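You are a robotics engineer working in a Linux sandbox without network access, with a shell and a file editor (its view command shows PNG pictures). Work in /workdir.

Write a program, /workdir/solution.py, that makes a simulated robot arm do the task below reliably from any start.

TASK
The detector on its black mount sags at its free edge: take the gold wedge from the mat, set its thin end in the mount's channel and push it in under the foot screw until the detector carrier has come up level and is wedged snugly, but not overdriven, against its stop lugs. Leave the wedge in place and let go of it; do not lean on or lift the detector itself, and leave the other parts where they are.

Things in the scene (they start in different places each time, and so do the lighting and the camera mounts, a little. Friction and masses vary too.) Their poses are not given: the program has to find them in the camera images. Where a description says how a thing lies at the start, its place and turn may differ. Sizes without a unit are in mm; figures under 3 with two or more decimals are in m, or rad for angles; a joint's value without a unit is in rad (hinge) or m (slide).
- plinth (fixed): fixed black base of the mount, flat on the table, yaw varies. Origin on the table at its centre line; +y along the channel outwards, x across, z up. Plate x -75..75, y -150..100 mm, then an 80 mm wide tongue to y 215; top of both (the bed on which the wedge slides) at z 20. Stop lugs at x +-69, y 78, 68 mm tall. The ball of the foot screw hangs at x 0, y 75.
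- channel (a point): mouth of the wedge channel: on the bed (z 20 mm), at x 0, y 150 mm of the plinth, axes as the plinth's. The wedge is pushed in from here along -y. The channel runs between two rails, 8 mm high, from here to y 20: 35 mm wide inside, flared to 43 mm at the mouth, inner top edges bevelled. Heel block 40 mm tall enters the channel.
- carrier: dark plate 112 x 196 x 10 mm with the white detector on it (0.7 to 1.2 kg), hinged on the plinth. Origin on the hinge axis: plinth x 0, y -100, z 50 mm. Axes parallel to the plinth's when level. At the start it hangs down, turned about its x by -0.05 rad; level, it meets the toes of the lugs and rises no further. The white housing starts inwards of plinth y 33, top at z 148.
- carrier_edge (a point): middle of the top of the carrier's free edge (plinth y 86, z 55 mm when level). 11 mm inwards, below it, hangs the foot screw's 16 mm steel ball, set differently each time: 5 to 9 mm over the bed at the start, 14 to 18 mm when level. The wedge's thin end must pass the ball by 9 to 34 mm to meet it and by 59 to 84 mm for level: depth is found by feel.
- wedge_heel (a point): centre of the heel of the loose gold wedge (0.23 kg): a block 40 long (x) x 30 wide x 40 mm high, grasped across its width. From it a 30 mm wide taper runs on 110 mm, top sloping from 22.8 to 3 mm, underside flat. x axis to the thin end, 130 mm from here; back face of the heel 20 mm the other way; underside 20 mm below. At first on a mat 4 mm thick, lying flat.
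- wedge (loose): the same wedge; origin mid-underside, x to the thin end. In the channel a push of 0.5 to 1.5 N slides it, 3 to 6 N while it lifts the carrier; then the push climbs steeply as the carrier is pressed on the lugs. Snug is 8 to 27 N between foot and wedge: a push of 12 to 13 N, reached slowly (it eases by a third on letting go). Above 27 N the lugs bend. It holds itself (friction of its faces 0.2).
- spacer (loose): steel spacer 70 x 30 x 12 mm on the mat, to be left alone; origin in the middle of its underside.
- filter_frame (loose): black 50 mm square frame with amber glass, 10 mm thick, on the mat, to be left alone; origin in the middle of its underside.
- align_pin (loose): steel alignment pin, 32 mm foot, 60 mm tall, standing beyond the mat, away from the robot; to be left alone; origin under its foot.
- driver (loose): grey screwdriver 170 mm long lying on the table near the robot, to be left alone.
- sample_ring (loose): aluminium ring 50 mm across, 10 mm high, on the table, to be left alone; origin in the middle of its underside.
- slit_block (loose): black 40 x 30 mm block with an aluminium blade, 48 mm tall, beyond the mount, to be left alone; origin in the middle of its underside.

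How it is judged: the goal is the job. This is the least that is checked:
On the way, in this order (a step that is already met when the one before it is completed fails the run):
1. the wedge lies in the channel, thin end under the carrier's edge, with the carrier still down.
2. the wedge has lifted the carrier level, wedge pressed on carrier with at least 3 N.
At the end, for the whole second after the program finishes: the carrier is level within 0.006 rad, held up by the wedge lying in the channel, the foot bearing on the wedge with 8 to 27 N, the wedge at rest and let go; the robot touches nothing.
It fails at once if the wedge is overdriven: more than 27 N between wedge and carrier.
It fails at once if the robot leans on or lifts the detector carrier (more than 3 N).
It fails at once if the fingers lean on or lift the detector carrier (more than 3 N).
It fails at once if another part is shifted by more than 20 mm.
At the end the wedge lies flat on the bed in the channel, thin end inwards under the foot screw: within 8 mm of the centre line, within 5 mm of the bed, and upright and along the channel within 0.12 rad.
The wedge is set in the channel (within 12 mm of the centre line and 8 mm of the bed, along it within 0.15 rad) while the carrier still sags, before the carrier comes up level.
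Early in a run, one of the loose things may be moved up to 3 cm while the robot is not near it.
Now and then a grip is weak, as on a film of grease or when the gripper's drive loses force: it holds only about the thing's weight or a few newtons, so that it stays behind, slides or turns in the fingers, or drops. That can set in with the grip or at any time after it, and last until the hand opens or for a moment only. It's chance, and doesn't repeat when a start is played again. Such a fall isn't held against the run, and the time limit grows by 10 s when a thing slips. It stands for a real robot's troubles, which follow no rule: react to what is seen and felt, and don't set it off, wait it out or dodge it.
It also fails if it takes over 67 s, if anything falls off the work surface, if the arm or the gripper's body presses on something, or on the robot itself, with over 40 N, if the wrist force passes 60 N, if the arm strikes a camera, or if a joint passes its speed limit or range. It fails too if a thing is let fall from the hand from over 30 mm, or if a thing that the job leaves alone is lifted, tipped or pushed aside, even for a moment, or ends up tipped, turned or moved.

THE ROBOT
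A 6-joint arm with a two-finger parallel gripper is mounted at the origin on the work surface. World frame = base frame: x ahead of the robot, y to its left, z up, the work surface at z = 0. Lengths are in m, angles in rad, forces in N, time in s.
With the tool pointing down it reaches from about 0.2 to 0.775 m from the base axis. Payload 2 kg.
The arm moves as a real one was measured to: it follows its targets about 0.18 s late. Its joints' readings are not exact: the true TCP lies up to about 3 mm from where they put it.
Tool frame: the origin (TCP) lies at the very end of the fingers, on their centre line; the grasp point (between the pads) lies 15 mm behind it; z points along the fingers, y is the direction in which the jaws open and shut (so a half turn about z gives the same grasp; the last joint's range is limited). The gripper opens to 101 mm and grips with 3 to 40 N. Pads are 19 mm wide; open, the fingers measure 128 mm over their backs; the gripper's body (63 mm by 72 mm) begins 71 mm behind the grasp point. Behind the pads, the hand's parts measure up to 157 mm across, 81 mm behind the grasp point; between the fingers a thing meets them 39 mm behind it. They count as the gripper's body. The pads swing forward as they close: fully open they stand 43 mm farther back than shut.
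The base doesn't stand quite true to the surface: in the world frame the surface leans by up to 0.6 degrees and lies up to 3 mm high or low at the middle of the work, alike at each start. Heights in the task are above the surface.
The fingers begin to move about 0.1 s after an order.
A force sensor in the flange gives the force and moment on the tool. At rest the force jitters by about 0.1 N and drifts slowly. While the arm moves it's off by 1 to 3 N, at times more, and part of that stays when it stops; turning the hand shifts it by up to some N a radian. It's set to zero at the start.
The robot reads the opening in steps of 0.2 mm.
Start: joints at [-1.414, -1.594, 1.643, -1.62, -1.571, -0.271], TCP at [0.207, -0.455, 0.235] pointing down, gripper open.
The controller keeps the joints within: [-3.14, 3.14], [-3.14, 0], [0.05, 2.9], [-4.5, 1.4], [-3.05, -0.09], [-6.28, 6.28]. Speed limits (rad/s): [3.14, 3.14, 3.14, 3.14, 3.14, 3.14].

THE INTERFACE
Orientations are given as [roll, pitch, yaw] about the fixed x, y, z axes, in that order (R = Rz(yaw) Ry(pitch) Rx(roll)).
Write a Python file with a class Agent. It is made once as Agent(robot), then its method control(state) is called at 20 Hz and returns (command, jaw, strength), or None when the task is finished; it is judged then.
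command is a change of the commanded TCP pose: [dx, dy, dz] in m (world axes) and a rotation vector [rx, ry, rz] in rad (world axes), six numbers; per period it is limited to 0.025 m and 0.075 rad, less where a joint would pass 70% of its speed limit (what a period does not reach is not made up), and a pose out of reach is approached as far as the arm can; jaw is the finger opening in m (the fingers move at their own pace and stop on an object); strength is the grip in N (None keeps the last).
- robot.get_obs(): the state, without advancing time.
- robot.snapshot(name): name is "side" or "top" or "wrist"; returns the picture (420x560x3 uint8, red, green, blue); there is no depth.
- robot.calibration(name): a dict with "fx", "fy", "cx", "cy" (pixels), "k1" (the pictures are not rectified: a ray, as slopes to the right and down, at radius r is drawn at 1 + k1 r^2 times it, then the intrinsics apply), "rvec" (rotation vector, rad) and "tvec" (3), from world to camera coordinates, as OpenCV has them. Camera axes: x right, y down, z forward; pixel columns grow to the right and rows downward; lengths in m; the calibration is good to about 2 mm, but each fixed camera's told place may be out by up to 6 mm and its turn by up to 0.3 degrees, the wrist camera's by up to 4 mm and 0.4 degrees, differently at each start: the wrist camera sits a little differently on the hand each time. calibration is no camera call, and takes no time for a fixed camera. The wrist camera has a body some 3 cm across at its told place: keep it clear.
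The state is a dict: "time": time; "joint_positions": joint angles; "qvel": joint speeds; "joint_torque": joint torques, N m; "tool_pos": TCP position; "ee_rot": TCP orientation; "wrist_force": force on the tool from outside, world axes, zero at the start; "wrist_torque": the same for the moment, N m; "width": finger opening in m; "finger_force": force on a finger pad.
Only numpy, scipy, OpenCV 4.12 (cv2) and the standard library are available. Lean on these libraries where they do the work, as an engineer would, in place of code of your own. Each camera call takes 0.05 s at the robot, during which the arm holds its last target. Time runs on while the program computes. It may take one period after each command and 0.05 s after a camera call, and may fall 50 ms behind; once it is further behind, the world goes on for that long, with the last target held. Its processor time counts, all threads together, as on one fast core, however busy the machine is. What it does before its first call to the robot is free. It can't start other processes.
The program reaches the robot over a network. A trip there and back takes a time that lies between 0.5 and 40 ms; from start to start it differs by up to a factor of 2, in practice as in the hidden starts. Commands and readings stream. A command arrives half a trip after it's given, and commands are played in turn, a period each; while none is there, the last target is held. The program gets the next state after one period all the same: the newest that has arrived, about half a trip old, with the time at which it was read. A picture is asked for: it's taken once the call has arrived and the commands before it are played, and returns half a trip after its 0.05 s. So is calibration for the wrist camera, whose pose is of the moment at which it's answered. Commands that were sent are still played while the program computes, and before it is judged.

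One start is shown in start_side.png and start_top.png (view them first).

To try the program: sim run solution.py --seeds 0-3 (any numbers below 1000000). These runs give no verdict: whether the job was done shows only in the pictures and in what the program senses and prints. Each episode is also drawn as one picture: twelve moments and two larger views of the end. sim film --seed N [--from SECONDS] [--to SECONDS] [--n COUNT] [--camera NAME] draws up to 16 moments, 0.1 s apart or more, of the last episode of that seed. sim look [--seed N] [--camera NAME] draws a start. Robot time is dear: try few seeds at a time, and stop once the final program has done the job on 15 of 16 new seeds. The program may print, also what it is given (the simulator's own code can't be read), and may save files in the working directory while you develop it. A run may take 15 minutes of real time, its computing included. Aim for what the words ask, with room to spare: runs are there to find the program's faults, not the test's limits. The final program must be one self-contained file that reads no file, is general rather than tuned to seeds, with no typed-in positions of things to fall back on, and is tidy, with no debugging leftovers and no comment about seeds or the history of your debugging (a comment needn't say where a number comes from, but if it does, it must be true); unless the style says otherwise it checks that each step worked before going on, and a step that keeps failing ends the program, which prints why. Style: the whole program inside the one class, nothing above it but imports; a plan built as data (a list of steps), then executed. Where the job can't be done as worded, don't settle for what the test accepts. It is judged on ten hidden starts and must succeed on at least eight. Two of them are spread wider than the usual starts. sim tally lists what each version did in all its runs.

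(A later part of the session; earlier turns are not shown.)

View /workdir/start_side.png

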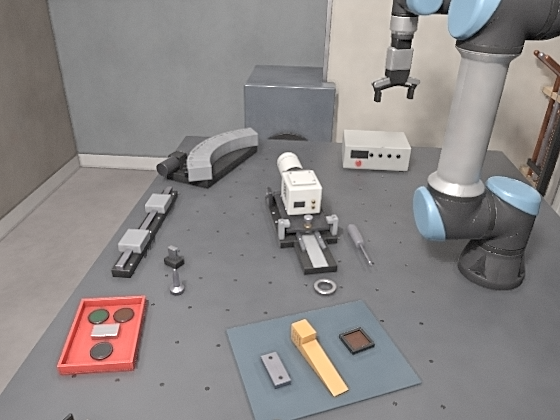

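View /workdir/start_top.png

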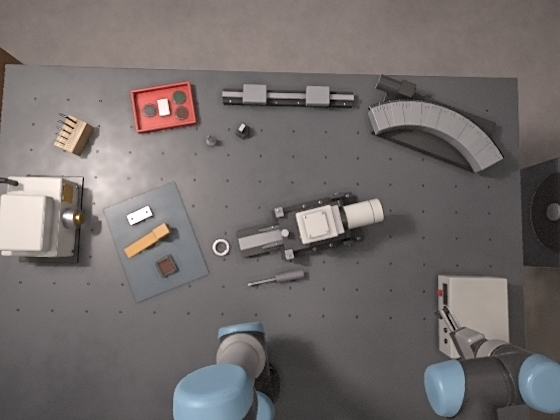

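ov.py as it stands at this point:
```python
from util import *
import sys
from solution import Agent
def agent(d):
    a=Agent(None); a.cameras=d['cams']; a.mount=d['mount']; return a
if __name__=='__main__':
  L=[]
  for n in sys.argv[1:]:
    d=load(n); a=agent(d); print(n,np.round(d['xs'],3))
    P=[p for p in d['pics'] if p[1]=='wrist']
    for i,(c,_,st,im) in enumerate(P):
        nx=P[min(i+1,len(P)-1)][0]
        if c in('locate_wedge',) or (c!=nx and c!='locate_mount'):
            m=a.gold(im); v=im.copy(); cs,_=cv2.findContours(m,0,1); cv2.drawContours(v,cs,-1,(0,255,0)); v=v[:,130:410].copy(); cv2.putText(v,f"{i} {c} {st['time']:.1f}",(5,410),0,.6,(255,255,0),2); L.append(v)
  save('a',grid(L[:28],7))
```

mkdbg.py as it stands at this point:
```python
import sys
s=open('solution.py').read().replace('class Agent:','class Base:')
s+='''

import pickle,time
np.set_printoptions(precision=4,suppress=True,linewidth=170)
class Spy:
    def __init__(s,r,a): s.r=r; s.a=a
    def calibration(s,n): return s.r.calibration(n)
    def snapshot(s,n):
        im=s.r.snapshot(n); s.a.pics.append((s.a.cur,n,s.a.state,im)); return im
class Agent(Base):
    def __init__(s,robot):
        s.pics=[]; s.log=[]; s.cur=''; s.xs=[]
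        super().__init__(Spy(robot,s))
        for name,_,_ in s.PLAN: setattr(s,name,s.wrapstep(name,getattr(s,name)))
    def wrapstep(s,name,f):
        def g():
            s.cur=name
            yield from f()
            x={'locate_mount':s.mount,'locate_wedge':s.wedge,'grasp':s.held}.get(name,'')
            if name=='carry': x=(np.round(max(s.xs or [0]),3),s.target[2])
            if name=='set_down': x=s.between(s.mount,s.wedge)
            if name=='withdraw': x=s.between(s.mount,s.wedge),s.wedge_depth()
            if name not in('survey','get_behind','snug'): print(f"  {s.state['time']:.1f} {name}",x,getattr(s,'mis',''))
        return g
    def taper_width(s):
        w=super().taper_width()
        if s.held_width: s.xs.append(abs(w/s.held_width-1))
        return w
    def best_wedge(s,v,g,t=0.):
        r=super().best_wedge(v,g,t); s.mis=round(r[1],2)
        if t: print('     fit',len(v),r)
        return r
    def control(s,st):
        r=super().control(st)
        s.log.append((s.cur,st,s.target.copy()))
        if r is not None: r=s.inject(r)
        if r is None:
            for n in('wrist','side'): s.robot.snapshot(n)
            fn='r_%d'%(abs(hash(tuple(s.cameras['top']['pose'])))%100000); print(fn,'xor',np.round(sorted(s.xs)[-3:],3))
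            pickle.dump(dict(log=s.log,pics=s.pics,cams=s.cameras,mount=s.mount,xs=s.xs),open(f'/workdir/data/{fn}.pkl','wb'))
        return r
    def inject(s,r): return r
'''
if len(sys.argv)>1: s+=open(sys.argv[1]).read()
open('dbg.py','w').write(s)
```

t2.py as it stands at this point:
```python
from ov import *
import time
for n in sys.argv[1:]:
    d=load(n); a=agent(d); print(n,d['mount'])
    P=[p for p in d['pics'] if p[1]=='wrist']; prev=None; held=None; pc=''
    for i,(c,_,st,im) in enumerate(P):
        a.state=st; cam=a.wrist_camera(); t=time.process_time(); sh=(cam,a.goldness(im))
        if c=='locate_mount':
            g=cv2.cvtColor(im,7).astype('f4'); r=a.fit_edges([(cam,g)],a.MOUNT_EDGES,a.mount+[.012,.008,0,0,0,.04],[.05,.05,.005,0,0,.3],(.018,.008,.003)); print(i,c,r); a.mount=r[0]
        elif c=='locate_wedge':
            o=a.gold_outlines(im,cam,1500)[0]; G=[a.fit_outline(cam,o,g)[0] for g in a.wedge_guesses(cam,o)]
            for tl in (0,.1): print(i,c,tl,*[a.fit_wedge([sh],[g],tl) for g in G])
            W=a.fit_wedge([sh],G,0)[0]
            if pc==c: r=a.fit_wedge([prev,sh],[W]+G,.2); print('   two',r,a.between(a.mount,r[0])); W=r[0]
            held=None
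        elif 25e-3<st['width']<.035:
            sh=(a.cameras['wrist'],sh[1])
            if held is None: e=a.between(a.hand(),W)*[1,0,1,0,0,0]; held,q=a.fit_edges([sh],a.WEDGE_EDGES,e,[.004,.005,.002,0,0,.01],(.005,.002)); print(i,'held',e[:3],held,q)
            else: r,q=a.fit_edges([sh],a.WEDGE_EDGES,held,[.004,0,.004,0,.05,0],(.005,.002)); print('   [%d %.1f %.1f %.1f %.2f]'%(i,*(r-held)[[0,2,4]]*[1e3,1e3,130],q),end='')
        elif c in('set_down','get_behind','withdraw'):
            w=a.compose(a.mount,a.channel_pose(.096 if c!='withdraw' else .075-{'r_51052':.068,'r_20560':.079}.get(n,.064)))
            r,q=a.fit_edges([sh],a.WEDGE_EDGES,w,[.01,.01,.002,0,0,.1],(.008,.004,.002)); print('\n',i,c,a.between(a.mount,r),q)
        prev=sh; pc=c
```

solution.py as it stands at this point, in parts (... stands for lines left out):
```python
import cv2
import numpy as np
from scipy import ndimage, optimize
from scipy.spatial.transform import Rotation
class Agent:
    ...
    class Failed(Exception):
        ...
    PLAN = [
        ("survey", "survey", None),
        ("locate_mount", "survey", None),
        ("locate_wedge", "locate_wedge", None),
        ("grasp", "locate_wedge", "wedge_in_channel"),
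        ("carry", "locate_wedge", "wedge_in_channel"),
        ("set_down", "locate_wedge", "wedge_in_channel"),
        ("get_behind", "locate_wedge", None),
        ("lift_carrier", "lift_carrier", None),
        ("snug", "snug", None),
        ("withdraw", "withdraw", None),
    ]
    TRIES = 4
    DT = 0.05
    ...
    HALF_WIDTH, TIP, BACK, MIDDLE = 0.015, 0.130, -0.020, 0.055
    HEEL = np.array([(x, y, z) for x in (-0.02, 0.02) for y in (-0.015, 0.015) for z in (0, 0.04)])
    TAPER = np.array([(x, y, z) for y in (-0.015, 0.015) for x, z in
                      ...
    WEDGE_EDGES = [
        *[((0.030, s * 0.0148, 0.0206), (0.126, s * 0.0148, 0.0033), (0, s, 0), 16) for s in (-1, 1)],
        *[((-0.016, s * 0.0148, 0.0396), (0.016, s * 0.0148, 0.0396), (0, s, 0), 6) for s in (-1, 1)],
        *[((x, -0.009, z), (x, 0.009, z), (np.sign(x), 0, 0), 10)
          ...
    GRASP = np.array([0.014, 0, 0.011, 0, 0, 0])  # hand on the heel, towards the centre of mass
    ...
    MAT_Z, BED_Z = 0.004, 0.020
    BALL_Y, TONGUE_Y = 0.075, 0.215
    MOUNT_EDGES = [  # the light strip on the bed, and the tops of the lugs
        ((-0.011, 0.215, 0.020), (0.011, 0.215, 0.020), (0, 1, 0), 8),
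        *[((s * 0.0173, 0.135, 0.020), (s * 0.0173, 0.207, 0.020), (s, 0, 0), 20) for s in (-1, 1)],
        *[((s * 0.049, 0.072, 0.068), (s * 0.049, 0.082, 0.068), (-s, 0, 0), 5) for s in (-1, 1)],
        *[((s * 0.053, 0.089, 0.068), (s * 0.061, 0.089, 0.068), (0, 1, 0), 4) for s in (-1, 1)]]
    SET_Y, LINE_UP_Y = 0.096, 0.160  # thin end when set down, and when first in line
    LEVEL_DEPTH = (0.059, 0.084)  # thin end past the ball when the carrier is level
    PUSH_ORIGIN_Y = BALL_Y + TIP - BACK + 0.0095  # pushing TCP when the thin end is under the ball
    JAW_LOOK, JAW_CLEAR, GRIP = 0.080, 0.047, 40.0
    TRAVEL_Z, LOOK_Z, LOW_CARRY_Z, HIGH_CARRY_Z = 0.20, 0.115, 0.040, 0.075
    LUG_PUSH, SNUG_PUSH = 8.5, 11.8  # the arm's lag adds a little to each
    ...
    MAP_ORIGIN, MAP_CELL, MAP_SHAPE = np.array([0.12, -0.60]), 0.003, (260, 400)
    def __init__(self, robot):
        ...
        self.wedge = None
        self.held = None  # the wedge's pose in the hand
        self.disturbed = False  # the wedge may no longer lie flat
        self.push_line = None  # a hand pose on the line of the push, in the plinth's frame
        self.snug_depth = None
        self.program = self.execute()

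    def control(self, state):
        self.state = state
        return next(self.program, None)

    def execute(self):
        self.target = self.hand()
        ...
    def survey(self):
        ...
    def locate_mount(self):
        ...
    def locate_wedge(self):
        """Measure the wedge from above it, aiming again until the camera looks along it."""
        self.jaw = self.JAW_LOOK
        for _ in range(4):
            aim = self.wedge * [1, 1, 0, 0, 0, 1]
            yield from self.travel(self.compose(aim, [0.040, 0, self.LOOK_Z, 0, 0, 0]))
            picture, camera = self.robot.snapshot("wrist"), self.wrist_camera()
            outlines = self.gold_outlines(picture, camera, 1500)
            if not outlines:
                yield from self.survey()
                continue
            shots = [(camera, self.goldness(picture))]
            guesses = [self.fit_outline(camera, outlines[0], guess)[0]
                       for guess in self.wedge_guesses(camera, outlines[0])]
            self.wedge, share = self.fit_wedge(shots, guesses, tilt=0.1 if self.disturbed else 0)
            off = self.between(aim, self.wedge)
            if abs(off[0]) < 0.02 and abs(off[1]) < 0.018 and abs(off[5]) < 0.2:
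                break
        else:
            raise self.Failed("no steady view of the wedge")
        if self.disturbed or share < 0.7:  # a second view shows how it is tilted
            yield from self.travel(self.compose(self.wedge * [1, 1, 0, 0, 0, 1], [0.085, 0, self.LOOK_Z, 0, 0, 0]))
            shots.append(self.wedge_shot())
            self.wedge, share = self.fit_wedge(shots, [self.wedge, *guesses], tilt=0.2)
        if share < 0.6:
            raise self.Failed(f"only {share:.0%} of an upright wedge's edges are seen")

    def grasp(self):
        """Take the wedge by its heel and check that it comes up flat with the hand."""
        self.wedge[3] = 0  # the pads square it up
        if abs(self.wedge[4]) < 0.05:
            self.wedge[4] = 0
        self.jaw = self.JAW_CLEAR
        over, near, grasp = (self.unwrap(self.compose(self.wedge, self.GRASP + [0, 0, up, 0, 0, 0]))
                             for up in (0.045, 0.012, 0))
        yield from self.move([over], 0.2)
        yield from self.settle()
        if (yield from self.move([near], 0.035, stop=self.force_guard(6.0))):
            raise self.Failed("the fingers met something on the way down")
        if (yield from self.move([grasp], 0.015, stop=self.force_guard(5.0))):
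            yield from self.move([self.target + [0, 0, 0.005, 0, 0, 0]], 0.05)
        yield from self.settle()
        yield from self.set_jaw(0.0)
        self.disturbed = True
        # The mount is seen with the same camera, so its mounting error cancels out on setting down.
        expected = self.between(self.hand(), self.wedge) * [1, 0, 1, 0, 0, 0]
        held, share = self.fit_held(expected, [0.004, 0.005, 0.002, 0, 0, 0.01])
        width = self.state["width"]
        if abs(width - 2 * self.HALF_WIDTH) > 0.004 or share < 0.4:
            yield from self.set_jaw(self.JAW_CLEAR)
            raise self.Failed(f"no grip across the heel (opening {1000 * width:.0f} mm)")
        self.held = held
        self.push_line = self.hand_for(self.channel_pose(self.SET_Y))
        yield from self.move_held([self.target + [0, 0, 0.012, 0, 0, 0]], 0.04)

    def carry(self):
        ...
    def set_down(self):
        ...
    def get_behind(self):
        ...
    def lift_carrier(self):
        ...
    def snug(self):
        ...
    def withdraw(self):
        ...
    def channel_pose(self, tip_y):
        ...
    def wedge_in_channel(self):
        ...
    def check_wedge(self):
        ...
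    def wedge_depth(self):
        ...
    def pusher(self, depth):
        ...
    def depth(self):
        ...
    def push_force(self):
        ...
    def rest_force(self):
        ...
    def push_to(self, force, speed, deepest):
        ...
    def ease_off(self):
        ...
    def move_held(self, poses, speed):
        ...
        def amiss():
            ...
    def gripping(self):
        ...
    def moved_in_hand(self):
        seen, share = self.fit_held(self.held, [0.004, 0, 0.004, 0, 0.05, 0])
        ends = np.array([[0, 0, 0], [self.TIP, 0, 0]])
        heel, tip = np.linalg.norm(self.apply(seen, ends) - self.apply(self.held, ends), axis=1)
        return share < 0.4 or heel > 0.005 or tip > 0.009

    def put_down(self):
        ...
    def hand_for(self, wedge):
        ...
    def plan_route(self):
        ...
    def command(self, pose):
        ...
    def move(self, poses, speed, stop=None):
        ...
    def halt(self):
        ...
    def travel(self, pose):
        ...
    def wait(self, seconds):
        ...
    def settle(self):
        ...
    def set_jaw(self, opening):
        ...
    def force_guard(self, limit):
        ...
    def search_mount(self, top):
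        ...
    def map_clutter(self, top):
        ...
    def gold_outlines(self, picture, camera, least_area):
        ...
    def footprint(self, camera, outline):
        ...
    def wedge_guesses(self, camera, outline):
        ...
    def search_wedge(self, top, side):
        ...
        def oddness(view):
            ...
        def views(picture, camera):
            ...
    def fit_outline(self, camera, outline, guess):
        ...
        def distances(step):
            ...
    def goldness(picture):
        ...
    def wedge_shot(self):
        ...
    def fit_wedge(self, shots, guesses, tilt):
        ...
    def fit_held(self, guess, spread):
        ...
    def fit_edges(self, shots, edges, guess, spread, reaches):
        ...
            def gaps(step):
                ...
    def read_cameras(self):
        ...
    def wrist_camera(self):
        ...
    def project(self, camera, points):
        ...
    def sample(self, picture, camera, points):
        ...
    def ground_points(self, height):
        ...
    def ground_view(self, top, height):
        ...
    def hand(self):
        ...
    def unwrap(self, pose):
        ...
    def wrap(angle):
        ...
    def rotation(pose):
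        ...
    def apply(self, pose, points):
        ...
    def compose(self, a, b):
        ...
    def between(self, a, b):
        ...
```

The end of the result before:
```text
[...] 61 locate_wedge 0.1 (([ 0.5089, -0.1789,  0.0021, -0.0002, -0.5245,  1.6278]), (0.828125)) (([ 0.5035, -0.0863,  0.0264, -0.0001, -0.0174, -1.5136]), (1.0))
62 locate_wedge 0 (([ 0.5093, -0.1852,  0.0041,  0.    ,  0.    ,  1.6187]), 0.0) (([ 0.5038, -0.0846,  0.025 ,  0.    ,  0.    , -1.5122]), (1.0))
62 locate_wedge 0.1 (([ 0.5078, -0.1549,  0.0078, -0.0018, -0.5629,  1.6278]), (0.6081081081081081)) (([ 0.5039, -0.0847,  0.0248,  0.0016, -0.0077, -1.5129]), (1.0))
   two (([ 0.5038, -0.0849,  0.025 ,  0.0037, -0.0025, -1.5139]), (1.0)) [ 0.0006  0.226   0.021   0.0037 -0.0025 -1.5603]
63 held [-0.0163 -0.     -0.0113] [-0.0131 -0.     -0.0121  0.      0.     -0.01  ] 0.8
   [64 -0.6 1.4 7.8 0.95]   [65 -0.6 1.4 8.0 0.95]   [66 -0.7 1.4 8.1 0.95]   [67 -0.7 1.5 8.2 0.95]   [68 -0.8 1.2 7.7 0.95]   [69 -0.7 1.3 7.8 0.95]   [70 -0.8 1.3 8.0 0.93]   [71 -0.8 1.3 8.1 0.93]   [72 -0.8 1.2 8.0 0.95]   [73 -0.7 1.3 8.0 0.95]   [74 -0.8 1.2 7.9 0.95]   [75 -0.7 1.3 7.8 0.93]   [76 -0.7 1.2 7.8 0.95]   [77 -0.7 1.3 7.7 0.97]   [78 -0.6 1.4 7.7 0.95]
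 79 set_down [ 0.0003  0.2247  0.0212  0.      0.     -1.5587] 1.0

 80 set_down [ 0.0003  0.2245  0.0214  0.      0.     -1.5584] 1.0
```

```bash
cd /workdir; python3 -c "
from ov import *
L=[]
for n,I in (('r_10685',(9,10,11,16)),('r_51052',(3,4,5,32))):
    P=[p for p in load(n)['pics'] if p[1]=='wrist']
    L+=[cv2.resize(P[i][3][:380,170:370],None,fx=2.2,fy=2.2,interpolation=cv2.INTER_CUBIC) for i in I]
save('a',grid(L,4))"
```

View /workdir/pics/a.png

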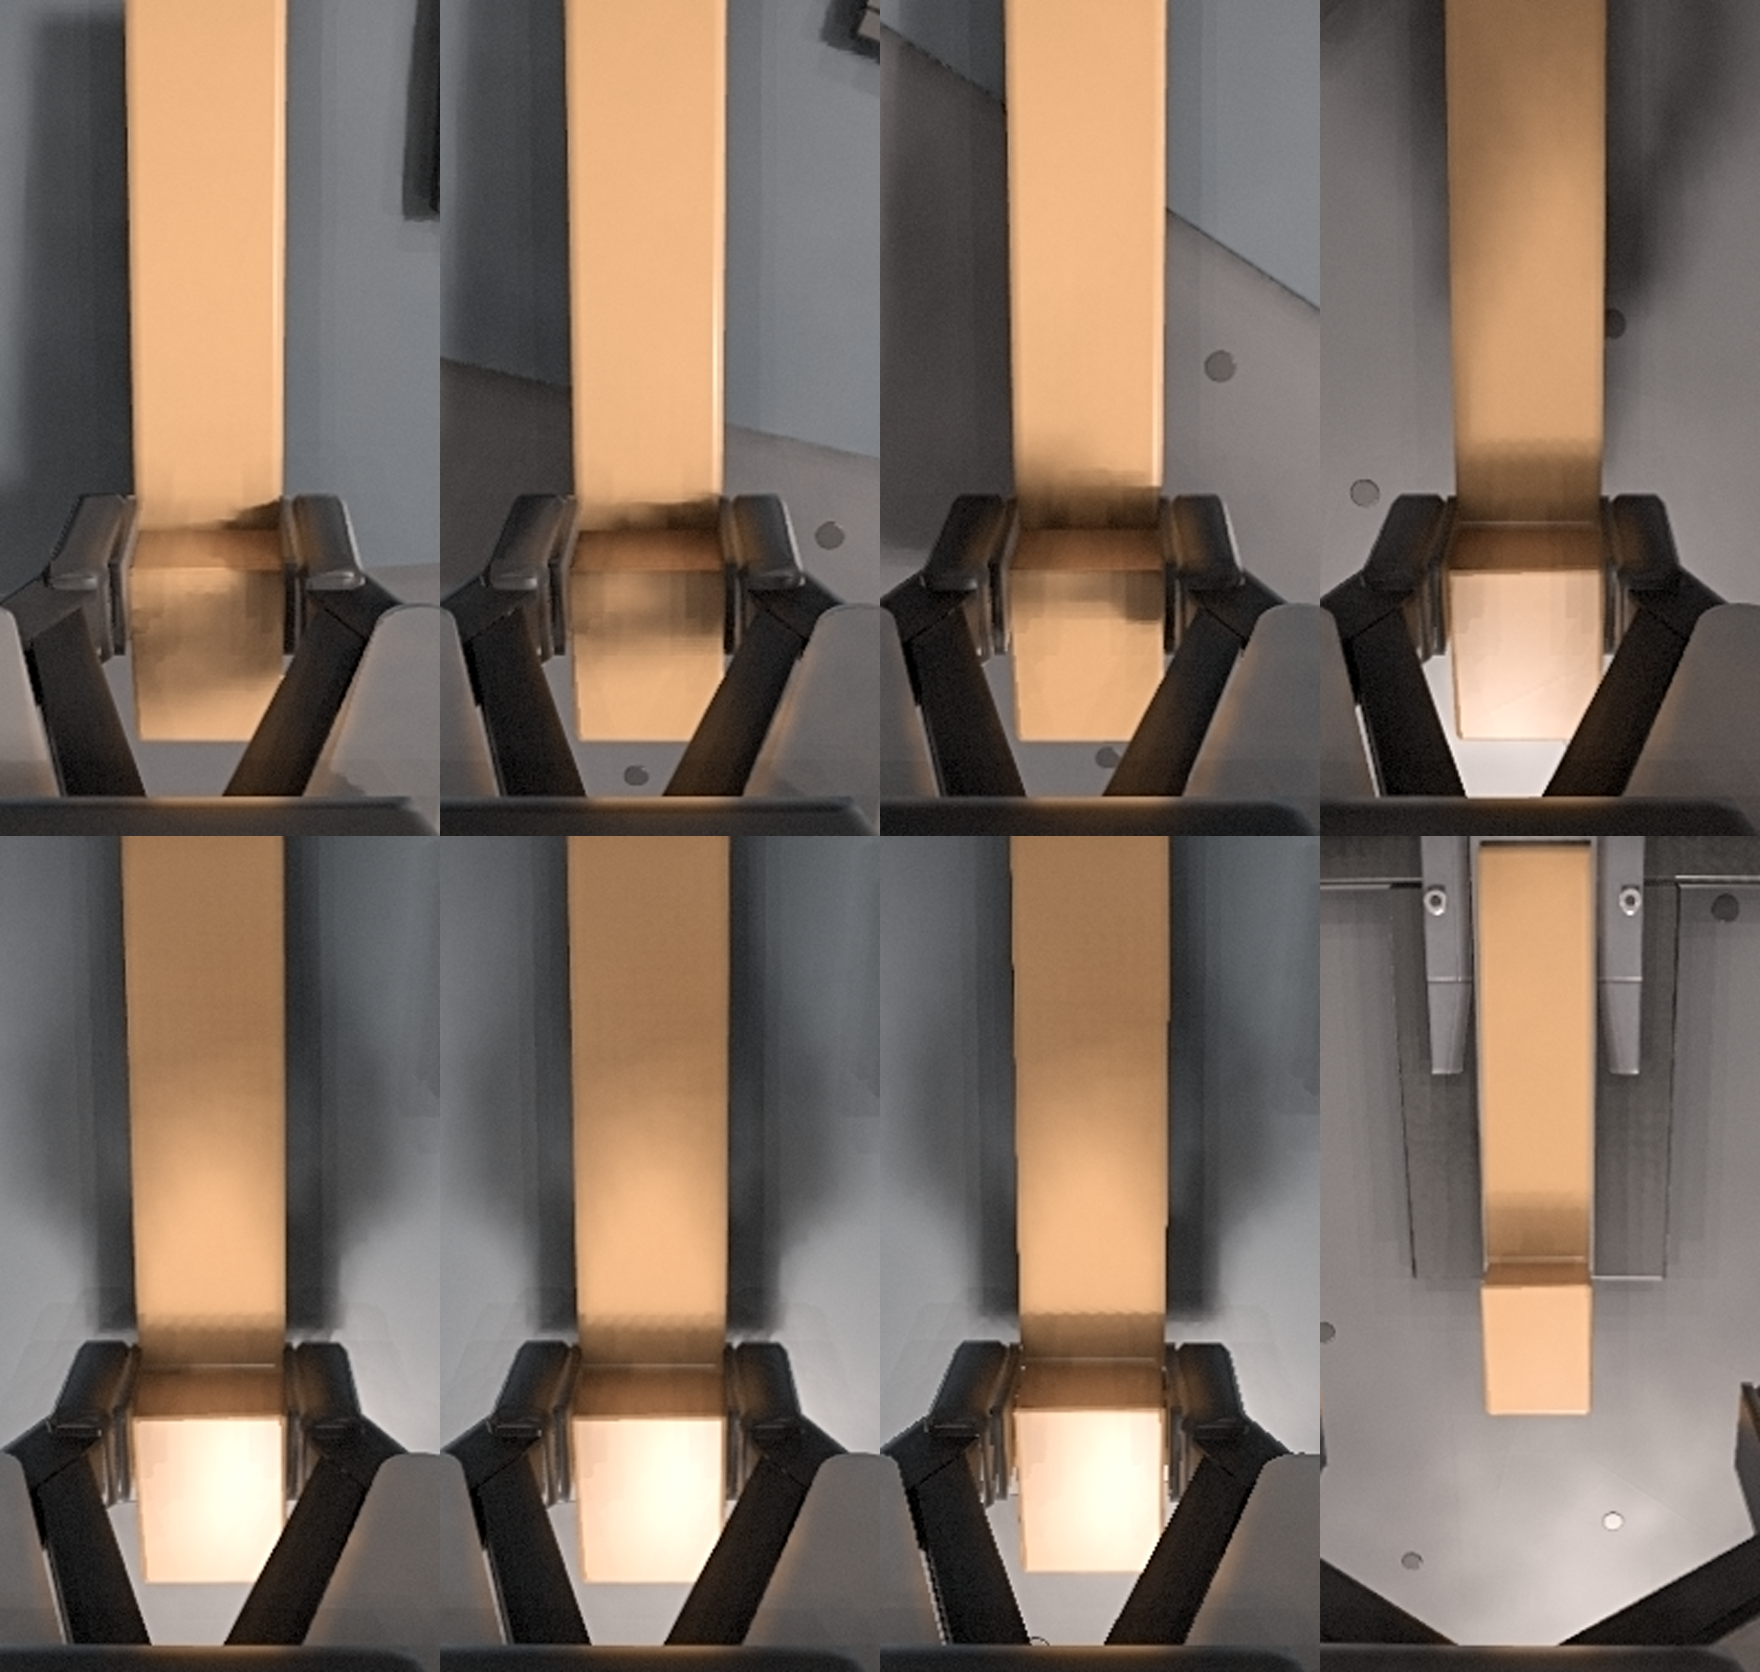

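```bash
cd /workdir; python3 - <<'E'
s=open('solution.py').read()
def rep(a,b):
    global s
    assert s.count(a)==1,a
    s=s.replace(a,b)
def cut(a,b,new):
    global s
    i=s.index(a); j=s.index(b,i); s=s[:i]+new+s[j:]
rep('''            guesses = [self.fit_outline(camera, outlines[0], guess)[0]
                       for guess in self.wedge_guesses(camera, outlines[0])]
''','''            guesses = self.wedge_guesses(camera, outlines[0])
            if self.disturbed:  # tilted, its ends look alike, but a fall doesn't turn it round
                guesses = [max(guesses, key=lambda guess: np.cos(guess[5] - aim[5]))]
            guesses = [self.fit_outline(camera, outlines[0], guess)[0] for guess in guesses]
''')
rep("held, share = self.fit_held(expected, [0.004, 0.005, 0.002, 0, 0, 0.01])",
"held, share = self.fit_held(expected, [0.004, 0.005, 0.001, 0, 0.01 * bool(self.wedge[4]), 0.01])")
rep("self.fit_held(self.held, [0.004, 0, 0.004, 0, 0.05, 0])","self.fit_held(self.held, [0, 0, 0.004, 0, 0.05, 0])")
rep("heel > 0.005 or tip > 0.009","heel > 0.006 or tip > 0.009")
open('solution.py','w').write(s)
s=open('mkdbg.py').read()
cut("    def taper_width","    def control",'''    def fit_held(s,g,sp):
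        r,q=super().fit_held(g,sp)
        if s.held is not None:
            e=np.array([[0,0,0],[.13,0,0]]); s.xs.append([*np.linalg.norm(s.apply(r,e)-s.apply(g,e),axis=1)*1e3,-q])
        return r,q
    def fit_edges(s,*a):
        r=super().fit_edges(*a); s.mis=round(r[1],2); return r
    def fit_wedge(s,v,g,tilt):
        r=super().fit_wedge(v,g,tilt); s.mis=round(r[1],2)
        if tilt: print('     fit',len(v),r[0],s.mis)
        return r
''')
rep("x=(np.round(max(s.xs or [0]),3),s.target[2])","x=round(s.target[2],3)")
rep("np.round(sorted(s.xs)[-3:],3)","np.max(s.xs,0)")
rep("x=s.between(s.mount,s.wedge),s.wedge_depth()","x=np.r_[s.between(s.mount,s.wedge),s.wedge_depth()]")
open('mkdbg.py','w').write(s)
E
sed -i 's/\[.004,0,.004,0,.05,0\]/[0,0,.004,0,.05,0]/' t2.py
for k in 0.6 0.8; do sed -i "s/np.float32(0\.[0-9]*)/np.float32($k)/" solution.py; python3 t2.py r_40017 r_51052 r_10685 | sed 's/np.float64//g;s/array//g' | grep -E '\[(3|10) |^3[23] loc|two|withdraw|^[0-9]+ held' | cut -c1-520|head -22; echo; done
```

```text
2 held [-0.0143  0.     -0.0126] [-0.0128 -0.0013 -0.0102  0.      0.     -0.0003] 0.9666666666666667
   [3 0.0 0.1 0.3 0.97]   [4 0.0 0.1 0.3 0.97]   [5 0.0 0.2 0.4 0.97]   [6 0.0 0.1 0.2 0.97]   [7 0.0 0.1 0.4 0.93]   [8 0.0 0.1 0.3 0.90]   [9 0.0 0.1 0.0 0.88]   [10 0.0 0.0 -0.2 0.82]   [11 0.0 0.3 0.9 0.85]   [12 0.0 0.1 0.9 0.88]   [13 0.0 0.3 0.5 0.95]   [14 0.0 0.3 0.5 0.93]   [15 0.0 0.6 1.7 0.90]   [16 0.0 0.5 0.8 0.93]   [17 0.0 0.1 -0.8 0.98]   [18 0.0 -0.1 -1.6 0.98]   [19 0.0 -0.1 -1.7 0.97]   [20 0.0 -0.1 -1.9 0.97]   [21 0.0 -0.1 -2.0 0.97]
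 23 withdraw [-0.0001  0.1412  0.0216  0.      0.     -1.5606] 0.9545454545454546
3 held [-0.0189 -0.     -0.0174] [-0.0175 -0.0011 -0.0153  0.      0.      0.0103] 0.9508196721311475
   two (([ 0.559 ,  0.3303,  0.0032, -0.0002, -0.026 , -1.8485]), (0.9637681159420289)) [-0.0694  0.6448  0.0016 -0.0002 -0.026  -1.5985]
9 held [-0.0156 -0.     -0.0049] [-0.015  -0.0006 -0.0099  0.      0.     -0.0013] 0.7333333333333333
   [10 0.0 4.8 18.6 0.95]   [11 0.0 4.9 18.9 0.95]   [12 0.0 4.9 18.8 0.95]   [13 0.0 4.7 18.7 0.95]   [14 0.0 4.2 17.5 0.93]   [15 0.0 4.2 17.5 0.92]   [16 0.0 4.1 17.3 0.92]   [17 0.0 4.1 17.2 0.92]   [18 0.0 4.2 17.3 0.90]   [19 0.0 4.1 17.2 0.90]   [20 0.0 4.2 17.2 0.88]   [21 0.0 4.4 17.6 0.87]   [22 0.0 4.8 18.1 0.87]   [23 0.0 4.3 17.3 0.88]   [24 0.0 4.4 17.4 0.87]   [25 0.0 4.4 17.4 0.92]   [26 0.0 4.4 17.5 0.90]   [27 0.0 4.6 17.6 0.87]   [28 0.0 4.5 17.5 0.87]   [29 0.0 4.4 17.5 0.83]   [30 0.0 4.4 17.5 
32 locate_wedge 0 (([ 0.4914, -0.1971,  0.048 ,  0.    ,  0.    ,  1.2871]), (0.6486486486486487)) (([ 0.5202, -0.097 ,  0.0226,  0.    ,  0.    , -1.8183]), (0.7297297297297297))
32 locate_wedge 0.1 (([ 0.4974, -0.1871, -0.0024, -0.0025, -0.5489,  1.3216]), (0.6621621621621622)) (([ 0.5187, -0.1021,  0.0277,  0.0004, -0.0795, -1.8212]), (1.0))
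33 locate_wedge 0 (([ 0.4917, -0.2078,  0.0376,  0.    ,  0.    ,  1.3138]), (0.43243243243243246)) (([ 0.521 , -0.096 ,  0.0214,  0.    ,  0.    , -1.8044]), (0.7702702702702703))
33 locate_wedge 0.1 (([ 0.4957, -0.1945,  0.0169,  0.0001, -0.3057,  1.318 ]), (0.7297297297297297)) (([ 0.5209, -0.0968,  0.0212,  0.0014, -0.0225, -1.808 ]), (0.7837837837837838))
   two (([ 0.495 , -0.195 ,  0.0176,  0.0075, -0.304 ,  1.3169]), (0.7426470588235294)) [-0.0014  0.1201  0.0159  0.0075 -0.304   1.5669]
34 held [ 0.0846 -0.     -0.0236] [ 0.0846 -0.0006 -0.046   0.      0.     -0.0002] 0.5454545454545454
 51 withdraw [-0.0005  0.1402  0.0199  0.      0.     -1.5863] 0.8409090909090909
 52 withdraw [-0.0004  0.1401  0.0199  0.      0.     -1.5856] 0.7954545454545454
2 held [-0.0146  0.     -0.0128] [-0.0145 -0.0005 -0.014   0.      0.      0.0008] 0.9166666666666666
   [3 0.0 -0.1 -0.3 0.90]   [4 0.0 -0.1 -0.2 0.90]   [5 0.0 -0.2 -0.3 0.90]   [6 0.0 -0.3 -0.5 0.90]   [7 0.0 -0.3 -0.5 0.92]   [8 0.0 -0.2 -0.2 0.87]   [9 0.0 0.0 0.2 0.87]   [10 0.0 4.0 15.6 0.85]   [11 0.0 2.1 8.7 0.83]   [12 0.0 -0.5 -2.3 0.93]   [13 0.0 -0.6 -2.4 0.92]   [14 0.0 -0.6 -2.5 0.90]   [15 0.0 -0.8 -3.2 0.80]   [16 0.0 -1.8 -4.5 0.88]   [17 0.0 -0.9 -3.4 0.83]   [18 0.0 -0.5 -2.1 0.88]   [19 0.0 -0.4 -2.0 0.88]   [20 0.0 -0.3 -1.6 0.88]   [21 0.0 -0.4 -2.1 0.90]   [22 0.0 -0.5 -2.2 0.90]   [23 0.0 -
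   two (([ 0.5033, -0.0809,  0.0253,  0.002 ,  0.0012, -1.5169]), (1.0)) [ 0.0003  0.2299  0.0212  0.002   0.0012 -1.5632]
27 held [-0.0168 -0.     -0.012 ] [-0.0133 -0.0001 -0.0125  0.      0.     -0.0094] 0.8166666666666667
   two (([ 0.5039, -0.0858,  0.0253,  0.0021, -0.0014, -1.5125]), (1.0)) [ 0.0006  0.2251  0.0213  0.0021 -0.0014 -1.5588]
44 held [-0.0168 -0.     -0.0125] [-0.0136 -0.0001 -0.0128  0.      0.     -0.0082] 0.8333333333333334
   two (([ 0.5038, -0.0849,  0.025 ,  0.0037, -0.0025, -1.5139]), (1.0)) [ 0.0006  0.226   0.021   0.0037 -0.0025 -1.5603]

2 held [-0.0144  0.     -0.0124] [-0.0129 -0.0013 -0.0103  0.      0.      0.0002] 0.8333333333333334
   [3 0.0 -0.2 -1.1 0.82]   [4 0.0 0.0 0.0 0.83]   [5 0.0 -0.3 -1.2 0.82]   [6 0.0 -0.3 -1.3 0.82]   [7 0.0 -0.3 -1.2 0.82]   [8 0.0 -0.3 -1.0 0.82]   [9 0.0 -0.2 -1.1 0.82]   [10 0.0 -0.1 -0.6 0.82]   [11 0.0 -0.1 -0.7 0.82]   [12 0.0 -0.2 -0.3 0.82]   [13 0.0 0.2 0.6 0.93]   [14 0.0 0.3 0.9 0.95]   [15 0.0 0.8 2.8 0.83]   [16 0.0 0.3 0.4 0.90]   [17 0.0 0.1 -0.8 0.97]   [18 0.0 -0.0 -1.5 0.97]   [19 0.0 -0.1 -1.7 0.97]   [20 0.0 -0.1 -1.8 0.97]   [21 0.0 -0.1 -1.8 0.97]
 23 withdraw [-0.0001  0.1411  0.0217  0.      0.     -1.5618] 0.9545454545454546
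3 held [-0.0184 -0.     -0.0162] [-0.0166 -0.0011 -0.0142  0.      0.      0.0105] 0.9
   two (([ 0.5591,  0.3304,  0.0037,  0.    , -0.0144, -1.8491]), (0.9927536231884058)) [-0.0694  0.645   0.0021  0.     -0.0144 -1.599 ]
9 held [-0.0157 -0.     -0.0044] [-0.015  -0.0005 -0.0096  0.      0.     -0.0031] 0.75
   [10 0.0 5.0 19.9 0.95]   [11 0.0 5.1 20.2 0.93]   [12 0.0 5.2 20.3 0.92]   [13 0.0 5.0 20.0 0.95]   [14 0.0 4.1 18.2 0.95]   [15 0.0 3.9 17.6 0.95]   [16 0.0 3.9 17.5 0.95]   [17 0.0 3.8 17.4 0.95]   [18 0.0 3.8 17.4 0.95]   [19 0.0 3.6 17.1 0.95]   [20 0.0 3.7 17.2 0.95]   [21 0.0 3.6 17.1 0.95]   [22 0.0 3.8 17.3 0.95]   [23 0.0 3.7 17.1 0.95]   [24 0.0 3.7 17.0 0.95]   [25 0.0 3.8 17.1 0.95]   [26 0.0 3.7 17.0 0.95]   [27 0.0 3.8 17.1 0.95]   [28 0.0 3.8 17.1 0.95]   [29 0.0 3.8 17.2 0.93]   [30 0.0 3.8 17.3 
32 locate_wedge 0 (([ 0.4908, -0.197 ,  0.0481,  0.    ,  0.    ,  1.281 ]), (0.6621621621621622)) (([ 0.5202, -0.097 ,  0.0226,  0.    ,  0.    , -1.8179]), (0.9166666666666666))
32 locate_wedge 0.1 (([ 0.4975, -0.1865, -0.0027, -0.0011, -0.5811,  1.3238]), (0.8108108108108109)) (([ 0.5192, -0.1006,  0.0258,  0.0002, -0.0597, -1.8203]), (1.0))
33 locate_wedge 0 (([ 0.4927, -0.2082,  0.0377,  0.    ,  0.    ,  1.3268]), (0.5135135135135135)) (([ 0.5208, -0.0964,  0.022 ,  0.    ,  0.    , -1.8173]), (0.9054054054054054))
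33 locate_wedge 0.1 (([ 0.4974, -0.1887,  0.0015, -0.0015, -0.4531,  1.3204]), (0.8243243243243243)) (([ 0.5208, -0.0968,  0.0217,  0.0003, -0.0164, -1.8178]), (0.9324324324324325))
   two (([ 0.5206, -0.0971,  0.0221,  0.0049, -0.0139, -1.8194]), (0.8648648648648649)) [-0.0008  0.2213  0.0204  0.0049 -0.0139 -1.5693]
34 held [-0.0154 -0.     -0.0077] [-0.0132 -0.0009 -0.01    0.      0.      0.0011] 0.8
 51 withdraw [-0.0004  0.1401  0.0199  0.      0.     -1.5828] 0.8409090909090909
 52 withdraw [-0.0004  0.1401  0.0199  0.      0.     -1.5825] 0.8636363636363636
2 held [-0.0143  0.     -0.0122] [-0.0143 -0.0004 -0.0137  0.      0.      0.0002] 0.8166666666666667
   [3 0.0 -0.2 -0.8 0.82]   [4 0.0 -0.3 -0.8 0.82]   [5 0.0 -0.3 -0.8 0.82]   [6 0.0 -0.3 -0.8 0.82]   [7 0.0 -0.4 -1.0 0.82]   [8 0.0 -0.0 0.3 0.80]   [9 0.0 0.2 0.9 0.83]   [10 0.0 4.1 15.7 0.85]   [11 0.0 2.1 8.3 0.82]   [12 0.0 -0.6 -2.6 0.93]   [13 0.0 -0.6 -2.6 0.93]   [14 0.0 -0.6 -2.7 0.93]   [15 0.0 -0.7 -3.2 0.93]   [16 0.0 -0.8 -3.2 0.90]   [17 0.0 -0.7 -3.1 0.90]   [18 0.0 -0.5 -2.3 0.90]   [19 0.0 -0.4 -2.2 0.90]   [20 0.0 -0.3 -1.8 0.90]   [21 0.0 -0.4 -2.1 0.92]   [22 0.0 -0.4 -2.2 0.90]   [23 0.0 -0
   two (([ 0.5033, -0.0811,  0.0254,  0.0031,  0.0005, -1.5168]), (1.0)) [ 0.0003  0.2298  0.0214  0.0031  0.0005 -1.5632]
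27 held [-0.0167 -0.     -0.0119] [-0.0131 -0.0001 -0.0122  0.      0.     -0.0095] 0.8166666666666667
   two (([ 0.5039, -0.0859,  0.0255,  0.0036, -0.001 , -1.5124]), (1.0)) [ 0.0006  0.225   0.0214  0.0036 -0.001  -1.5588]
44 held [-0.0167 -0.     -0.0124] [-0.0133 -0.0001 -0.0126  0.      0.     -0.0082] 0.85
   two (([ 0.5038, -0.085 ,  0.0251,  0.0055, -0.0039, -1.5142]), (1.0)) [ 0.0007  0.2259  0.021   0.0055 -0.0039 -1.5605]
```

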